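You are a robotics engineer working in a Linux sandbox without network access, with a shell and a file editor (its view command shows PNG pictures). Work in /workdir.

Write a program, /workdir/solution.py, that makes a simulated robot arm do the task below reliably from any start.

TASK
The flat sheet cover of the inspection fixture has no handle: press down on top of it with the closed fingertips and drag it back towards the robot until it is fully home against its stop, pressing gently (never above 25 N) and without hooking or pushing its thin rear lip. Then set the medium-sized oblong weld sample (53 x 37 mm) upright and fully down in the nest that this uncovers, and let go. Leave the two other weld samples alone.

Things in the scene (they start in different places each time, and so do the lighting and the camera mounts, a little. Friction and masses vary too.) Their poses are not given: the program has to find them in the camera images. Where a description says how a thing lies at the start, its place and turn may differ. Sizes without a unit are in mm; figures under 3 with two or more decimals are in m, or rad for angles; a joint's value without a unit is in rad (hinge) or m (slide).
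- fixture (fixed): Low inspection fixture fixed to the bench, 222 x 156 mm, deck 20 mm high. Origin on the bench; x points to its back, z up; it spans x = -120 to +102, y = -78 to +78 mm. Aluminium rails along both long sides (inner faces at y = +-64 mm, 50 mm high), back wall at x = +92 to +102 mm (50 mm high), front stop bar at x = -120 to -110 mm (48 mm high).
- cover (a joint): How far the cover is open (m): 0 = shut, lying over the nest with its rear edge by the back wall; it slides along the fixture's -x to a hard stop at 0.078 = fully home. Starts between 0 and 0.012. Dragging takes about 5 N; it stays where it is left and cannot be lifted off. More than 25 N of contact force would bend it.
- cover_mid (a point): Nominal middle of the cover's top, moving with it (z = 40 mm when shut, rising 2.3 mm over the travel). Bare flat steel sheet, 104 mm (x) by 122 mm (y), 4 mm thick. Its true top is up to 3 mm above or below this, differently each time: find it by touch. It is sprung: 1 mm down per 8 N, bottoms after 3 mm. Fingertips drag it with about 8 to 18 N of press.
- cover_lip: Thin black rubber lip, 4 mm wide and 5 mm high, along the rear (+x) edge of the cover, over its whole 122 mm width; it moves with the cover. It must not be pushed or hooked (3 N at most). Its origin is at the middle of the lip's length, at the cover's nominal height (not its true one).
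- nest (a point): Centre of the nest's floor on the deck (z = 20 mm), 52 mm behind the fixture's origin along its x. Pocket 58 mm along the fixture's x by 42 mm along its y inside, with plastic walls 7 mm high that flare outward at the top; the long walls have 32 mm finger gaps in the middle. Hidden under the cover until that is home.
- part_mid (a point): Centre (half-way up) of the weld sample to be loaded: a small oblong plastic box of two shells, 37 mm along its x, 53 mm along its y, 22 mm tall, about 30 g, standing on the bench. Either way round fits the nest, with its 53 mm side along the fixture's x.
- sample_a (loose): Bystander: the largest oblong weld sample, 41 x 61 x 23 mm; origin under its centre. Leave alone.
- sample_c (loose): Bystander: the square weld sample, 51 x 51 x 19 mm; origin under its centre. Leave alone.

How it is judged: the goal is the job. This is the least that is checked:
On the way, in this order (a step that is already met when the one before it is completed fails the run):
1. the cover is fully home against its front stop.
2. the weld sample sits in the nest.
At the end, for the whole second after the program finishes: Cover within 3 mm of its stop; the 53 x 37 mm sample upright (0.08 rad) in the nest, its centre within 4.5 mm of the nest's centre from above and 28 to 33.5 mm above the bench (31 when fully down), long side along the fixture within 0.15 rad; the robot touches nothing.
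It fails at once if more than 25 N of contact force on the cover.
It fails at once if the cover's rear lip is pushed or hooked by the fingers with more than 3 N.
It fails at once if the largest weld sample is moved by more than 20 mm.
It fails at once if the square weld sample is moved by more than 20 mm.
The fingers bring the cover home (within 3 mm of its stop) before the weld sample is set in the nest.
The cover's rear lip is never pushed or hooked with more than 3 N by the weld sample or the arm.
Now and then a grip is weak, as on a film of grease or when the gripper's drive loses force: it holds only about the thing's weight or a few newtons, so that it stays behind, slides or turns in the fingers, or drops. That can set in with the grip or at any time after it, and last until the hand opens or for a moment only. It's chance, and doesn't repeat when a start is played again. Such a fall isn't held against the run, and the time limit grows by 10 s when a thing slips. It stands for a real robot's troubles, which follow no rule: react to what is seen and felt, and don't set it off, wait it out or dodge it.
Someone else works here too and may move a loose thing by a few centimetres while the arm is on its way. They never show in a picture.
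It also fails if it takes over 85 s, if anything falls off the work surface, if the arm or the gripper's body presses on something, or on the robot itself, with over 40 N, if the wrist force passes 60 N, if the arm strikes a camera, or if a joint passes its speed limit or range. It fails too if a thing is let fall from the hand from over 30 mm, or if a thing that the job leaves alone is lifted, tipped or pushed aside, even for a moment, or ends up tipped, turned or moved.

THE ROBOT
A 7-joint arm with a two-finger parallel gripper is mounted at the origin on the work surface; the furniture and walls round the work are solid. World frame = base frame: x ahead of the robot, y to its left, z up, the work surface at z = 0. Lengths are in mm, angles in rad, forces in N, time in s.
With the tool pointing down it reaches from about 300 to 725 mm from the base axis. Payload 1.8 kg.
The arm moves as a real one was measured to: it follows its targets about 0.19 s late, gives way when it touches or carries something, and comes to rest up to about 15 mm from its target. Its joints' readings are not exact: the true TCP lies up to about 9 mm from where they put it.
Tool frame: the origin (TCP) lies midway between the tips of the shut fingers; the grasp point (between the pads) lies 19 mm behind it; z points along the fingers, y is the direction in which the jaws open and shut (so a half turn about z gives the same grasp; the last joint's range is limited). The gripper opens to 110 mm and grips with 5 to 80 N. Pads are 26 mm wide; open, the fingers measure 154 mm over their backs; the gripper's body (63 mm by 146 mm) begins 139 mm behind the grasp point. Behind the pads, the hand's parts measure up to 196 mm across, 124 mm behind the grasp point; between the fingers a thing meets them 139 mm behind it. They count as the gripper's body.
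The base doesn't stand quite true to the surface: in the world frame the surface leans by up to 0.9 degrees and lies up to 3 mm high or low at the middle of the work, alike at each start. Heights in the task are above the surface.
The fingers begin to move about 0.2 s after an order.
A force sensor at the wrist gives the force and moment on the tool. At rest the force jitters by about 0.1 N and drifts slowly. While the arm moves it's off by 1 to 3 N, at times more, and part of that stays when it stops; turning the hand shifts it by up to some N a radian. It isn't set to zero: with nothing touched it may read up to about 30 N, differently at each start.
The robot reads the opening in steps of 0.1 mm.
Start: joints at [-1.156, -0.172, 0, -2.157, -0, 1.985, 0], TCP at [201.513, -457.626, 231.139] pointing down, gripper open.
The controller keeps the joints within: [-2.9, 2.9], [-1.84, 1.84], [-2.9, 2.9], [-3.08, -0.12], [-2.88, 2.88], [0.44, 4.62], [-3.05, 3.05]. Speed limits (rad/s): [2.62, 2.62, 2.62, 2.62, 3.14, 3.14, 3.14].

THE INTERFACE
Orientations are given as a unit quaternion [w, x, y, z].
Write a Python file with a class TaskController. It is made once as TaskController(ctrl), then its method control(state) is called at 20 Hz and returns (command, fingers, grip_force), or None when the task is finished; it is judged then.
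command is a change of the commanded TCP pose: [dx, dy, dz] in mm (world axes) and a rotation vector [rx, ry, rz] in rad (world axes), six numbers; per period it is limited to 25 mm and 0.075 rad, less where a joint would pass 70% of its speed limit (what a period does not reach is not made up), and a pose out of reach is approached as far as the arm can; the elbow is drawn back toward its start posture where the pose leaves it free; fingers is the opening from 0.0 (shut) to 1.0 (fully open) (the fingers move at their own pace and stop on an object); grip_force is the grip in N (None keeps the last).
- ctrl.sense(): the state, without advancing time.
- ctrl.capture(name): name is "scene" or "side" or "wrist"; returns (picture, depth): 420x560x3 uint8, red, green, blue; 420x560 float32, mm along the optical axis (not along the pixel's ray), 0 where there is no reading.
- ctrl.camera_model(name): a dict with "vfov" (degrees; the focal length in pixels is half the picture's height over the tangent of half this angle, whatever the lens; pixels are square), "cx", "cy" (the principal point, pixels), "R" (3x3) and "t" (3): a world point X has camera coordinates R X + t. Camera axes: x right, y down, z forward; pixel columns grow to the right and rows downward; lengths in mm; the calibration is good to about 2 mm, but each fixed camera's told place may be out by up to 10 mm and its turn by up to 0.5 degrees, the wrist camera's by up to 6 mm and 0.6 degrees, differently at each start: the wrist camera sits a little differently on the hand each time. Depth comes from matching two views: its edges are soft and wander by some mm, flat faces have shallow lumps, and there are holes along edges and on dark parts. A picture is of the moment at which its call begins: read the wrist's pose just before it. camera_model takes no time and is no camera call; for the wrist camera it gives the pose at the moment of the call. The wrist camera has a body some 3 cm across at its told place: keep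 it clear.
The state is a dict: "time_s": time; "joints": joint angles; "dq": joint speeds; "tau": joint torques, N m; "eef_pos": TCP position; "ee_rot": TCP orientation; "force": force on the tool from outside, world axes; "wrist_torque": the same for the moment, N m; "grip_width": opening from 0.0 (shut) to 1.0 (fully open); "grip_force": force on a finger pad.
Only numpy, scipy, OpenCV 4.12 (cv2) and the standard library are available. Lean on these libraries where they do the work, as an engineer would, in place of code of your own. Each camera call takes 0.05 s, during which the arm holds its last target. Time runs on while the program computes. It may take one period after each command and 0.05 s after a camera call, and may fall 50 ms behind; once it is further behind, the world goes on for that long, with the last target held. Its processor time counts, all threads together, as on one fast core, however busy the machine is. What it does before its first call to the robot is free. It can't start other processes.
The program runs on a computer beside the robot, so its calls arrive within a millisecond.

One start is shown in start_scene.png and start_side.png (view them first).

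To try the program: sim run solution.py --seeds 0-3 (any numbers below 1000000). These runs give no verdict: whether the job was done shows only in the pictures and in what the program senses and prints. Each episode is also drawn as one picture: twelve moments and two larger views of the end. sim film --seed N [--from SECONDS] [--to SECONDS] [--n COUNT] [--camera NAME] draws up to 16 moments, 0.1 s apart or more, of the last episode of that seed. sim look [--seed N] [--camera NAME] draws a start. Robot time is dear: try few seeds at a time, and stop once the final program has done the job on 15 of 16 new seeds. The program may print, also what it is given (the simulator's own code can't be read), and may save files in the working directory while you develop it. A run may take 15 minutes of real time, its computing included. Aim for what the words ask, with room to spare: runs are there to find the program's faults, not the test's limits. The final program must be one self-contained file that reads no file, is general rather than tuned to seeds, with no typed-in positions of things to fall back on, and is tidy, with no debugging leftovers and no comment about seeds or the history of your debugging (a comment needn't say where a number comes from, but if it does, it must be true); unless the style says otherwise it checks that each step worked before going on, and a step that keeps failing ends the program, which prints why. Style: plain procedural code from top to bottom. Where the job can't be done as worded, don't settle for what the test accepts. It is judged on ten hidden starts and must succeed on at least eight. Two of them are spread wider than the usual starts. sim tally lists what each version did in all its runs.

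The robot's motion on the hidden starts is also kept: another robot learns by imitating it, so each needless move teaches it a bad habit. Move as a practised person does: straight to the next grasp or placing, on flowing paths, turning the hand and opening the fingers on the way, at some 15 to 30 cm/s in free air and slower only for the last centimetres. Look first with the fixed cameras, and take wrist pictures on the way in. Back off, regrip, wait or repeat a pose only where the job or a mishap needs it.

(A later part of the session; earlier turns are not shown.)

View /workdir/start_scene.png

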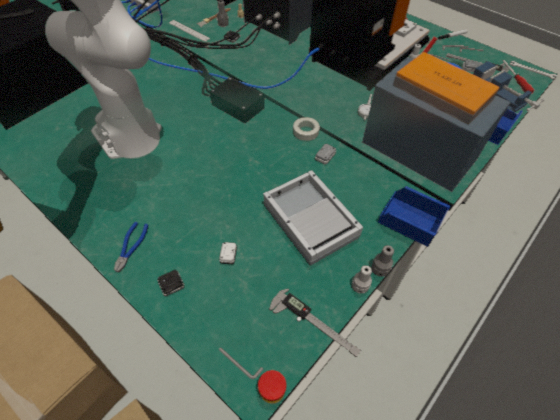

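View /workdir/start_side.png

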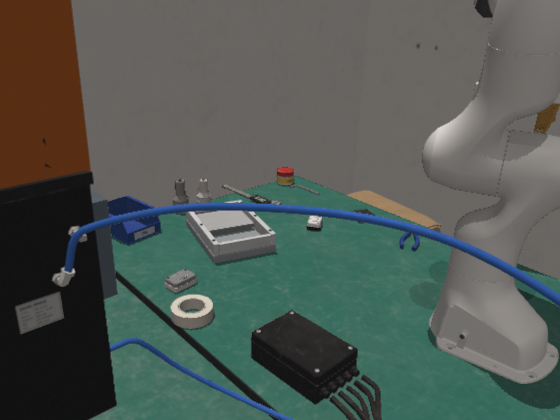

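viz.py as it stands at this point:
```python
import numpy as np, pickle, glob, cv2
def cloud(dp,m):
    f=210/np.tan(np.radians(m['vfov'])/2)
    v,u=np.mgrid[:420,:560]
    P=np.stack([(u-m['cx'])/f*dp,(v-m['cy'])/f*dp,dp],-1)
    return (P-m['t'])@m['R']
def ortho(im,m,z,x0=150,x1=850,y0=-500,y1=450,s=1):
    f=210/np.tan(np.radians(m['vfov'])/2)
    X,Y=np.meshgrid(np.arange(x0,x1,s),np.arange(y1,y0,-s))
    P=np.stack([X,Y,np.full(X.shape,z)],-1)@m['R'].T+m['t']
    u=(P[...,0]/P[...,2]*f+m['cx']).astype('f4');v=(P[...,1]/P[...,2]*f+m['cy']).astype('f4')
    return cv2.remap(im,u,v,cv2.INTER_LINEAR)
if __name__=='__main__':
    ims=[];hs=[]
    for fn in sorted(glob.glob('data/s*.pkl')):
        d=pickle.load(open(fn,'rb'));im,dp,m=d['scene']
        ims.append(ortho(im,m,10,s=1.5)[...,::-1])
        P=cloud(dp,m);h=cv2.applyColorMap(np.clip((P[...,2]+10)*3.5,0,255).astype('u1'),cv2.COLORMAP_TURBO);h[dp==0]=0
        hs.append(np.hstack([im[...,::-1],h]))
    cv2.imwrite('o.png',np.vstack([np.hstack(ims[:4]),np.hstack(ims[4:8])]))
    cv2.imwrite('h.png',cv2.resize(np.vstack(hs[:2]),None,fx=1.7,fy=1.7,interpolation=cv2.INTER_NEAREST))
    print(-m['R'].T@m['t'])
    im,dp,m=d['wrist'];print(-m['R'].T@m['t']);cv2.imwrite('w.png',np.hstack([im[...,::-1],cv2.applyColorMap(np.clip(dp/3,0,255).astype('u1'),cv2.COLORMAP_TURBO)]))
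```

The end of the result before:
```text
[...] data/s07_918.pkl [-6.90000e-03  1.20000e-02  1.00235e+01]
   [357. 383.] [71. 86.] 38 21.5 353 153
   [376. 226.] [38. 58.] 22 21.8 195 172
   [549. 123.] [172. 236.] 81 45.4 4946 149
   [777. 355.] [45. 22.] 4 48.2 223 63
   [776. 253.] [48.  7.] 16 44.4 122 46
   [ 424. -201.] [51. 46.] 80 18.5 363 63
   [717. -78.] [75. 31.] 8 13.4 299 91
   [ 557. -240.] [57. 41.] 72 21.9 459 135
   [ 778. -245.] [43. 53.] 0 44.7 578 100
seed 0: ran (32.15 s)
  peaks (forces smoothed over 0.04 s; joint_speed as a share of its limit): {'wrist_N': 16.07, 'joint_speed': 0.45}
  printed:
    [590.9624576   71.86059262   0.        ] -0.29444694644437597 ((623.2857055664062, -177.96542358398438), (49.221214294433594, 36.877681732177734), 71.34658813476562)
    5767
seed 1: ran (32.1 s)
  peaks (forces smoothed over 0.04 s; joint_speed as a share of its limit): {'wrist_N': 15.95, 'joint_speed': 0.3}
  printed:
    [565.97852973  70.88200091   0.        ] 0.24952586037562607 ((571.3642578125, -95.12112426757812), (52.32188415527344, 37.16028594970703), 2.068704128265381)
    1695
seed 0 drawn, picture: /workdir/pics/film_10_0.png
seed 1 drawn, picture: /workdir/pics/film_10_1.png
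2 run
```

```bash
cd /workdir; cat > v2.py <<'E'
import numpy as np,pickle,cv2,sys
from viz import cloud
from scipy.spatial.transform import Rotation as Ro
np.set_printoptions(precision=1,suppress=True,linewidth=200)
log,sh=pickle.load(open('data/e5767.pkl','rb'))
T=[]
for n,im,dp,m,st in sh[2:]:
    P=cloud(dp,m);h=cv2.applyColorMap(np.clip((P[...,2]+10)*3.2,0,255).astype('u1'),cv2.COLORMAP_TURBO);h[dp==0]=0
    T.append(np.hstack([im[...,::-1],h]))
cv2.imwrite('a.png',np.vstack([np.hstack(T[i:i+2]) for i in (0,2,4)]))
cv2.imwrite('b.png',np.vstack([np.hstack(T[i:i+2]) for i in (6,8)]))
f0=log[0][0]['force']
for st,p,q,f in log[::4]:
    R=Ro.from_quat(np.roll(st['ee_rot'],-1))
    print('%.2f'%st['time_s'],p,st['eef_pos']-p,(R*Ro.from_quat(q).inv()).as_rotvec()*1000,st['force']-f0,'%.1f'%(st['grip_width']*110))
E
python3 v2.py
```

View /workdir/a.png

View /workdir/b.png

View /workdir/pics/film_10_0.png

```text
0.00 [ 202.3 -457.5  231.9] [-0.5 -0.6  0.1] [-0. -0. -1.] [0. 0. 0.] 109.9
0.30 [ 213.2 -443.4  230.2] [-11.  -14.5   1.7] [ -0.1   0.1 -23.2] [-0.6 -0.3  0. ] 109.9
0.50 [ 236.7 -413.3  226.7] [-25.7 -39.1   4.1] [  1.1   3.1 -51.7] [-0.9 -0.9  0.4] 44.3
0.70 [ 270.3 -370.2  221.6] [-36.8 -57.9   4.3] [  7.9  13.6 -66.8] [-1.6 -0.9 -0.1] 1.0
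0.90 [ 311.3 -317.5  215.4] [-43.5 -67.1   6.2] [ 14.4  20.5 -82.4] [-1.2 -1.  -0.2] 0.4
1.10 [ 357.4 -258.4  208.4] [-48.1 -71.9   8.7] [ 13.7  22.8 -94. ] [-0.8 -0.3 -0.2] 0.4
1.30 [ 406. -196.  201.] [-51.5 -73.7   9.7] [   7.7   21.8 -100.8] [-2.1 -0.2 -0.2] 0.4
1.50 [ 454.5 -133.7  193.6] [-55.2 -72.6  11.3] [  -3.7   16.5 -102.7] [-0.7  0.8  0.2] 0.4
1.70 [500.6 -74.5 186.6] [-60.4 -68.2  10.9] [-16.5   7.9 -99.8] [-1.7  0.2 -0.4] 0.4
1.90 [541.7 -21.8 180.4] [-58.7 -57.8  11.4] [ -5.9  -1.5 -93.8] [-1.3  0.1 -0.1] 0.4
2.10 [575.2  21.2 175.3] [-52.6 -48.1  11.6] [ -2.6  -2.5 -77.7] [-2.1  0.1  0.6] 0.4
2.30 [598.7  51.4 171.7] [-39.4 -34.7   9.3] [  1.2  -7.3 -54. ] [-2.   0.8  0.4] 0.4
2.50 [609.6  65.4 170.1] [-20.4 -14.4   4.6] [  9.6 -15.4 -23. ] [-2.2  0.2 -0.3] 0.4
2.70 [610.1  66.1 170. ] [-3.2  3.7 -0.4] [ 17.7 -18.4   3.8] [-1.9  0.6 -0.7] 0.4
2.90 [610.1  66.1 170. ] [ 1.9  4.6 -2.3] [ 17.7 -16.    4.3] [-2.  -0.6 -0.2] 0.4
3.10 [610.1  66.1 170. ] [ 3.2  1.6 -1.9] [ 11.3 -16.5   1. ] [-2.1 -0.2 -0.1] 0.4
3.30 [610.1  66.1 170. ] [ 3.8  0.6 -2.3] [  5.5 -16.9   0.8] [-2.3 -0.4 -0.2] 0.4
3.50 [610.1  66.1 170. ] [ 4.3 -0.5 -2.8] [ -0.  -17.    0.4] [-2.4 -0.1 -0.1] 0.4
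3.75 [610.1  66.1 160.6] [ 4.9 -2.   6.2] [ -6.1 -17.3  -0.4] [-2.4 -0.3 -0.4] 0.4
3.95 [610.1  66.1 132.6] [ 4.2 -3.  31.7] [-10.  -13.6  -0.9] [-2.3 -0.2  0.7] 0.4
4.15 [610.1  66.1 111.2] [ 0.7 -3.1 33.5] [-10.2   2.1  -0.7] [-2.3 -0.7  0.4] 0.4
4.35 [610.1  66.1 110. ] [-0.7 -2.2  6.4] [-6.2 11.  -0.4] [-2.3 -0.9 -1.6] 0.4
4.55 [610.1  66.1 110. ] [-1.3 -2.9 -2.2] [-8.5 16.1 -0.8] [-2.3 -0.4  0.3] 0.4
4.75 [610.1  66.1 110. ] [-0.6 -3.3 -2.5] [-12.2  14.1  -0.4] [-2.4 -0.7  0.2] 0.4
4.95 [610.1  66.1 110. ] [-0.5 -3.4 -2.9] [-13.6  14.1  -2.4] [-2.3 -0.3 -0.1] 0.4
5.15 [610.1  66.1 110. ] [-0.5 -3.4 -3.3] [-14.2  14.2  -5. ] [-2.6 -0.5 -0.1] 0.4
5.40 [610.1  66.1 103.8] [-0.5 -3.4  2.6] [-14.8  14.4  -7.4] [-2.5 -0.3 -0.2] 0.4
5.60 [610.1  66.1  85. ] [ 0.4 -3.6 20.7] [-15.3  11.3  -8. ] [-2.5 -0.6  0.6] 0.4
5.80 [610.1  66.1  70.8] [ 0.8 -3.7 23.8] [-15.2   6.2  -7.8] [-2.2 -0.4  0.5] 0.4
6.00 [610.1  66.1  70. ] [-0.7 -3.6  5.8] [-14.5  10.3  -7.4] [-1.8 -0.  -0.4] 0.4
6.20 [610.1  66.1  70. ] [-1.1 -3.7 -0.3] [-14.9  13.7  -7.6] [-2.4 -0.4 -0.1] 0.4
6.40 [610.1  66.1  70. ] [-0.8 -3.5 -0.4] [-14.6  12.8  -7.7] [-2.3 -0.5 -0.1] 0.4
6.60 [610.1  66.1  70. ] [-0.8 -3.5 -0.5] [-14.6  12.9  -7.6] [-2.3 -0.5  0.1] 0.4
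6.80 [610.1  66.1  70. ] [-0.8 -3.5 -0.7] [-14.6  13.   -7.6] [-2.3 -0.3  0.2] 0.4
7.05 [610.1  66.1  68.5] [-0.8 -3.5  0.7] [-14.7  13.   -7.6] [-2.3 -0.4  0.1] 0.4
7.25 [610.1  66.1  66.5] [-0.6 -3.5  2.7] [-14.8  12.5  -7.6] [-2.4 -0.3 -0.2] 0.4
7.45 [610.1  66.1  64.5] [-0.3 -3.6  4.7] [-14.9  11.8  -7.7] [-2.2 -0.4  0. ] 0.4
7.65 [610.1  66.1  62.5] [-0.1 -3.5  6.1] [-14.8  11.   -7.6] [-2.2 -0.5  0.1] 0.4
7.85 [610.1  66.1  60.5] [-0.2 -3.5  6. ] [-14.8  11.   -7.6] [-2.2 -0.4  0.1] 0.4
8.05 [610.1  66.1  58.5] [-0.3 -3.5  5.8] [-14.7  11.3  -7.6] [-2.2 -0.1 -0.2] 0.4
8.25 [610.1  66.1  56.5] [-0.2 -3.5  5.8] [-14.6  11.3  -7.6] [-2.3 -0.7  0.3] 0.4
8.45 [610.1  66.1  54.5] [-0.2 -3.5  5.8] [-14.5  11.3  -7.6] [-2.5 -0.4  0.4] 0.4
8.65 [610.1  66.1  52.5] [-0.2 -3.5  5.8] [-14.5  11.3  -7.5] [-2.3 -0.8 -0.1] 0.4
8.85 [610.1  66.1  50.5] [-0.2 -3.5  5.8] [-14.4  11.3  -7.5] [-2.4 -0.3 -0.1] 0.4
9.05 [610.1  66.1  48.5] [-0.2 -3.4  5.8] [-14.3  11.4  -7.5] [-2.6 -0.8 -0. ] 0.4
9.25 [610.1  66.1  46.5] [-0.2 -3.4  5.8] [-14.2  11.4  -7.4] [-2.4 -0.5  0.2] 0.4
9.45 [610.1  66.1  44.5] [-0.2 -3.4  5.8] [-14.1  11.4  -7.4] [-2.3 -0.4  0.1] 0.4
9.65 [610.1  66.1  42.5] [-0.2 -3.3  5.8] [-14.   11.4  -7.4] [-2.3 -0.9  0.2] 0.4
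9.85 [610.1  66.1  40.5] [-0.2 -3.3  5.8] [-14.   11.4  -7.3] [-2.1 -0.5  0.3] 0.4
10.05 [610.1  66.1  38.5] [-0.1 -3.3  6.3] [-13.9  11.4  -7.4] [-2.9 -0.7  1.6] 0.4
10.25 [610.1  66.1  36.5] [-0.1 -3.3  8.3] [-13.9  11.2  -7.4] [-3.2 -0.7  2.4] 0.4
10.45 [610.1  66.1  34.5] [-0.1 -3.3 10. ] [-13.9  10.7  -7.3] [-3.2 -0.6  3.2] 0.4
10.65 [610.1  66.1  32.5] [-0.1 -3.3 11.8] [-13.8  10.3  -7.4] [-3.4 -0.6  4.5] 0.4
10.85 [610.1  66.1  30.5] [-0.1 -3.2 13.5] [-13.7   9.8  -7.4] [-3.8 -0.6  5.4] 0.4
11.05 [610.1  66.1  28.5] [-0.1 -3.2 15.3] [-13.7   9.3  -7.4] [-3.9 -0.6  6.5] 0.4
11.25 [610.1  66.1  26.5] [-0.1 -3.2 17.1] [-13.6   8.9  -7.4] [-4.3 -0.8  7.5] 0.4
11.45 [610.1  66.1  24.5] [-0.1 -3.2 18.8] [-13.5   8.5  -7.4] [-4.7 -0.7  8.4] 0.4
11.65 [610.1  66.1  22.5] [-0.1 -3.2 20.6] [-13.4   8.   -7.4] [-4.9 -0.6  9.7] 0.4
11.85 [610.1  66.1  20.5] [-0.1 -3.2 22.4] [-13.3   7.6  -7.4] [-5.2 -0.8 10.7] 0.4
12.05 [610.1  66.1  18.5] [-0.1 -3.2 24.2] [-13.3   7.2  -7.4] [-5.5 -0.8 11.6] 0.4
12.25 [610.1  66.1  17.5] [-0.1 -3.2 25. ] [-13.2   6.7  -7.4] [-5.5 -0.7 12.6] 0.4
12.45 [610.1  66.1  17.5] [-0.1 -3.2 24.9] [-13.2   6.5  -7.4] [-5.8 -0.8 13.1] 0.4
12.65 [610.1  66.1  17.5] [-0.1 -3.2 24.9] [-13.1   6.6  -7.4] [-5.6 -0.7 13.1] 0.4
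12.85 [610.1  66.1  17.5] [-0.1 -3.1 24.9] [-13.1   6.5  -7.4] [-5.8 -0.8 13.1] 0.4
13.05 [610.1  66.1  17.5] [-0.1 -3.2 24.9] [-13.1   6.6  -7.4] [-5.7 -0.8 13.1] 0.4
13.30 [608.2  66.6  17.5] [ 1.8 -3.7 24.9] [-13.1   6.6  -7.4] [-5.7 -0.9 12.8] 0.4
13.50 [604.4  67.8  17.6] [ 5.6 -4.8 24.5] [-13.2   6.   -7.2] [-5.9 -1.2 14.7] 0.4
13.70 [600.5  69.   18. ] [ 9.3 -5.9 23.9] [-13.4   4.3  -6.8] [-5.4 -1.9 15.5] 0.4
13.90 [596.7  70.1  18.3] [13.  -6.9 23.7] [-13.1  -1.6  -6.3] [-4.5 -2.3 15.1] 0.4
14.10 [592.9  71.3  18.5] [16.7 -7.9 23.5] [-12.6  -8.9  -5.7] [-3.4 -2.6 14.6] 0.4
14.30 [589.   72.4  18.6] [20.3 -8.9 23.5] [-12.1 -16.2  -5.2] [-2.  -3.1 13.8] 0.4
14.50 [585.2  73.6  18.7] [24.  -9.9 23.5] [-11.6 -23.4  -4.7] [-0.8 -3.6 13.4] 0.4
14.70 [581.4  74.8  18.6] [ 27.6 -10.9  23.6] [-11.  -30.6  -4.1] [ 0.4 -4.3 12.8] 0.4
14.90 [577.6  75.9  18.5] [ 31.2 -11.7  23.8] [-10.4 -37.6  -3.4] [ 1.3 -4.8 12.3] 0.4
15.10 [573.7  77.1  18.3] [ 34.6 -12.5  24. ] [ -9.9 -44.2  -2.5] [ 2.4 -4.8 12.2] 0.4
15.30 [569.9  78.2  18.2] [ 36.3 -13.1  24.2] [ -9.6 -46.8  -1. ] [ 2.4 -5.2 12.1] 0.4
15.50 [566.1  79.4  18. ] [ 36.6 -13.2  24.4] [ -9.5 -47.2   1.4] [ 2.4 -5.4 12.4] 0.4
15.70 [562.3  80.6  17.9] [ 36.8 -13.3  24.7] [ -9.4 -47.5   3.9] [ 2.5 -5.1 12.6] 0.4
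15.90 [558.4  81.7  17.8] [ 36.9 -13.4  24.9] [ -9.3 -47.7   6.5] [ 2.5 -5.1 12.5] 0.4
16.10 [554.6  82.9  17.7] [ 37.1 -13.5  25. ] [ -9.2 -48.    9. ] [ 2.7 -5.  12.9] 0.4
16.30 [550.8  84.   17.6] [ 37.3 -13.5  25.1] [ -9.1 -48.2  11.3] [ 2.5 -5.5 12.8] 0.4
16.50 [546.9  85.2  17.6] [ 37.4 -13.6  25.3] [ -8.9 -48.4  11.7] [ 2.5 -5.2 12.9] 0.4
16.70 [543.1  86.4  17.6] [ 37.5 -13.7  25.4] [ -8.8 -48.5  11.6] [ 2.1 -5.2 13.1] 0.4
16.90 [539.3  87.5  17.6] [ 37.6 -13.8  25.5] [ -8.7 -48.5  11.4] [ 2.8 -5.5 13.3] 0.4
17.10 [535.5  88.7  17.6] [ 37.7 -13.8  25.5] [ -8.5 -48.6  11.3] [ 2.6 -5.4 13.7] 0.4
17.30 [531.6  89.9  17.7] [ 37.7 -13.9  25.6] [ -8.4 -48.5  11.1] [ 2.  -5.7 13.4] 0.4
17.50 [527.8  91.   17.7] [ 37.7 -14.   25.7] [ -8.3 -48.5  11. ] [ 2.1 -5.9 13.4] 0.4
17.70 [524.   92.2  17.7] [ 37.8 -14.   25.8] [ -8.1 -48.5  10.8] [ 2.  -5.7 13.5] 0.4
17.90 [520.1  93.3  17.8] [ 37.9 -14.1  25.8] [ -8.  -48.5  10.7] [ 2.3 -5.5 13.6] 0.4
18.10 [516.3  94.5  17.9] [ 37.9 -14.2  25.8] [ -7.8 -48.5  10.5] [ 2.2 -6.  13.9] 0.4
18.30 [512.5  95.7  18. ] [ 37.9 -14.3  25.8] [ -7.7 -48.4  10.3] [ 2.7 -6.2 14. ] 0.4
18.50 [508.7  96.8  18.1] [ 37.9 -14.3  25.8] [ -7.6 -48.3  10.2] [ 2.1 -6.3 14.1] 0.4
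18.70 [504.8  98.   18.2] [ 38.  -14.4  25.8] [ -7.5 -48.1  10. ] [ 2.3 -6.2 13.9] 0.4
18.90 [504.8  98.   18.2] [ 34.3 -13.3  25.9] [ -7.4 -48.1   9.9] [ 2.6 -5.5 13.4] 0.4
19.10 [504.8  98.   18.2] [ 33.2 -12.   25.9] [ -7.  -49.5  10.8] [ 2.7 -5.9 13.7] 0.4
19.35 [505.2  97.9  20.4] [ 32.8 -11.9  23.8] [ -7.  -49.6  10.8] [ 2.6 -5.8 13.5] 0.4
19.55 [507.3  97.2  34. ] [ 30.9 -11.3  10.5] [ -6.9 -50.4  10.7] [ 1.8 -5.7 11.4] 0.4
19.75 [510.1  96.4  52.4] [26.7 -8.8 -6.4] [ -7.  -49.7  13.2] [-0.1 -2.5  5.2] 0.4
19.95 [512.2  95.8  66.1] [ 13.8  -3.9 -17.9] [ -8.1 -22.7  16.2] [-2.8 -0.7 -0.3] 0.4
20.15 [512.5  95.7  68.2] [  8.4  -2.9 -11.9] [ -8.8 -12.8  16.8] [-2.2 -1.1  0.2] 0.4
20.35 [512.5  95.7  68.2] [ 8.5 -2.9 -4.7] [ -8.2 -16.4  16.4] [-2.5 -0.4  0.2] 0.4
20.55 [512.5  95.7  68.2] [ 8.5 -2.9 -4.1] [ -8.2 -16.6  16.3] [-2.3 -0.7 -0.3] 0.4
20.80 [525.8  91.6  74.6] [ -4.9   1.1 -10.6] [ -8.2 -16.5  16.3] [-2.1 -0.7 -0.2] 0.4
21.00 [557.6  82.   90. ] [-32.4   9.  -20.3] [ -9.  -15.9  11.7] [-3.8 -0.4 -0.8] 45.3
21.20 [595.6  70.5 108.3] [-47.2  12.7 -18.9] [-10.9 -20.7  -2.3] [-2.8 -0.3  0.4] 60.3
21.40 [627.4  60.8 123.6] [-42.9   9.1 -12.4] [-13.9 -24.8  -7. ] [-2.1  0.4 -0. ] 60.5
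21.60 [640.7  56.8 130. ] [-22.2   1.5  -3.3] [-15.5 -25.   -8.9] [-1.5 -0.4  0.5] 60.5
21.80 [640.7  56.8 130. ] [-1.4 -3.6  2. ] [-16.2 -24.4  -9.1] [-1.4 -0.5  0.4] 60.5
22.00 [640.7  56.8 130. ] [ 3.1 -3.7 -0.4] [-16.9 -21.3  -8.6] [-2.4 -0.   0.1] 60.5
22.20 [640.7  56.8 130. ] [ 3.  -3.7 -1.1] [-17.2 -19.7  -8.6] [-2.4 -0.2 -0. ] 60.5
22.40 [640.7  56.8 130. ] [ 3.1 -3.7 -0.8] [-17.1 -19.9  -8.6] [-2.5 -0.1  0. ] 60.5
22.60 [640.7  56.8 130. ] [ 3.2 -3.7 -0.7] [-17.1 -19.9  -8.6] [-2.4 -0.1 -0. ] 60.5
22.85 [640.7  56.8 123.8] [ 3.2 -3.7  5.5] [-17.1 -19.9  -8.6] [-2.2 -0.1 -0. ] 60.5
23.05 [640.7  56.8 108.9] [ 2.4 -3.7 17.9] [-17.6 -16.1  -8.5] [-2.7 -0.6  1. ] 60.5
23.25 [640.7  56.8  91.1] [-1.2 -4.1 24.6] [-19.6   0.8  -8.2] [-2.5 -0.4  0.5] 60.5
23.45 [640.7  56.8  76.2] [-1.  -3.9 22.2] [-20.6   7.8  -7.4] [-2.6 -0.3  0.3] 60.5
23.65 [640.7  56.8  70. ] [-0.7 -3.9 10.9] [-20.8  10.3  -6.9] [-2.7 -0.7 -0.5] 60.5
23.85 [640.7  56.8  70. ] [-0.9 -3.9  1.7] [-20.9  12.7  -6.9] [-2.1 -0.2 -0.4] 60.5
24.05 [640.7  56.8  70. ] [-0.7 -3.9  1.1] [-20.5  12.4  -6.9] [-2.3 -0.3 -0.1] 60.5
24.25 [640.7  56.8  70. ] [-0.6 -3.8  1.1] [-20.1  12.1  -6.9] [-2.1 -0.3 -0. ] 60.5
24.45 [640.7  56.8  70. ] [-0.6 -3.7  1.1] [-19.8  12.1  -6.9] [-2.1 -0.5 -0.2] 60.5
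24.65 [640.7  56.8  70. ] [-0.6 -3.6  1.1] [-19.6  12.2  -6.9] [-2.4 -0.4  0.1] 60.5
24.90 [640.7  56.8  76.2] [-0.6 -3.6 -5.1] [-19.3  12.2  -6.9] [-2.2 -0.5 -0. ] 60.5
25.10 [640.7  56.8  91.1] [ -0.4  -3.5 -19.4] [-19.   11.2  -6.9] [-2.6 -0.5 -0.6] 60.5
25.30 [640.7  56.8 108.9] [  4.5  -2.9 -27.8] [-17.1  -4.2  -7. ] [-2.4 -0.6 -0.3] 60.5
25.50 [640.7  56.8 123.8] [  7.5  -2.6 -24.6] [-15.8 -14.2  -7.4] [-2.1 -0.3 -0.2] 60.5
25.70 [640.7  56.8 130. ] [  7.6  -2.5 -12.9] [-15.2 -16.7  -7.9] [-2.8 -0.7  0.7] 60.5
25.90 [640.2  50.2 130. ] [ 8.2  4.2 -3.7] [-14.3 -19.1 -50.6] [-2.3 -0.1  0.3] 60.5
26.10 [638.9  32.4 130. ] [ 9.5 18.3 -3.2] [ -13.2  -19.  -132.1] [-2.4 -0.   0.4] 60.5
26.30 [637.    6.1 130. ] [12.3 28.7 -3.3] [ -12.   -18.6 -204.1] [-2.4  0.1 -0.5] 60.5
26.50 [634.6 -25.9 130. ] [15.5 34.  -3.4] [ -10.9  -18.  -256.7] [-2.8 -0.4  0.4] 60.5
26.70 [632.  -60.6 130. ] [16.5 36.3 -3.8] [  -9.8  -15.9 -286.8] [-3.3 -0.7 -0.3] 60.5
26.90 [629.4 -95.3 130. ] [16.  36.  -3.7] [  -8.6  -14.6 -293.7] [-3.8 -1.9 -0.5] 60.5
27.10 [ 627.1 -127.3  130. ] [14.2 32.9 -3.6] [  -7.4  -14.2 -277.7] [-2.3 -2.7 -0.2] 60.5
27.30 [ 625.1 -153.6  130. ] [10.6 27.2 -3.6] [  -6.4  -13.8 -238.8] [-2.8 -3.8 -1.1] 60.5
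27.50 [ 623.8 -171.4  130. ] [ 6.2 19.  -3.5] [  -5.6  -13.7 -176.7] [-3.  -3.4  0.6] 60.5
27.70 [ 623.3 -178.   130. ] [ 3.4  7.4 -2.3] [ -6.  -16.1 -91.7] [-3.1 -4.5 -0.2] 60.5
27.90 [ 623.3 -178.   130. ] [ 2.2 -0.3 -1. ] [ -6.7 -17.5 -31.4] [-2.9 -4.8 -0. ] 60.5
28.10 [ 623.3 -178.   130. ] [ 2.6  0.7 -0.8] [ -6.2 -17.7 -17.4] [-2.6 -4.2  0.1] 60.5
28.30 [ 623.3 -178.   130. ] [ 2.7  1.3 -0.8] [ -5.9 -17.7 -14.5] [-2.9 -4.1 -0.2] 60.5
28.50 [ 623.3 -178.   130. ] [ 2.7  1.3 -0.8] [ -5.9 -17.7 -13.9] [-2.9 -4.4 -0.2] 60.5
28.70 [ 623.3 -178.   130. ] [ 2.7  1.2 -0.8] [ -6.  -17.7 -13.6] [-2.7 -4.3 -0.2] 60.5
28.95 [ 623.3 -178.   122.7] [2.7 1.3 6.5] [ -5.9 -17.7 -13.3] [-2.7 -4.2 -0.2] 60.5
29.15 [ 623.3 -178.   105.4] [ 1.8  1.5 20.8] [ -4.6 -13.2 -13.2] [-2.5 -4.7  0.5] 60.5
29.35 [ 623.3 -178.    84.6] [-1.6  2.6 28.5] [  0.7   4.1 -13.3] [-3.  -4.   1.2] 60.5
29.55 [ 623.3 -178.    67.3] [-0.9  2.7 25. ] [  2.9   8.4 -13.1] [-2.8 -3.8 -0.4] 60.5
29.75 [ 623.3 -178.    60. ] [-0.9  3.1 11.8] [  4.5  10.9 -13. ] [-2.9 -3.6 -0.2] 60.5
29.95 [ 623.3 -178.    60. ] [-1.1  3.3  1.3] [  5.7  13.3 -13. ] [-2.8 -4.2 -0.6] 60.5
30.15 [ 623.3 -178.    60. ] [-0.9  3.1  0.6] [  5.5  12.8 -12.9] [-2.9 -4.4  0.4] 60.5
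30.35 [ 623.3 -178.    60. ] [-0.8  2.8  0.7] [  5.3  12.5 -12.8] [-2.7 -4.2 -0.1] 60.5
30.55 [ 623.3 -178.    60. ] [-0.9  2.6  0.7] [  5.2  12.5 -12.7] [-2.7 -4.6  0. ] 60.5
30.75 [ 623.3 -178.    60. ] [-1.   2.4  0.6] [  5.1  12.6 -12.7] [-2.8 -4.2  0.2] 60.5
```

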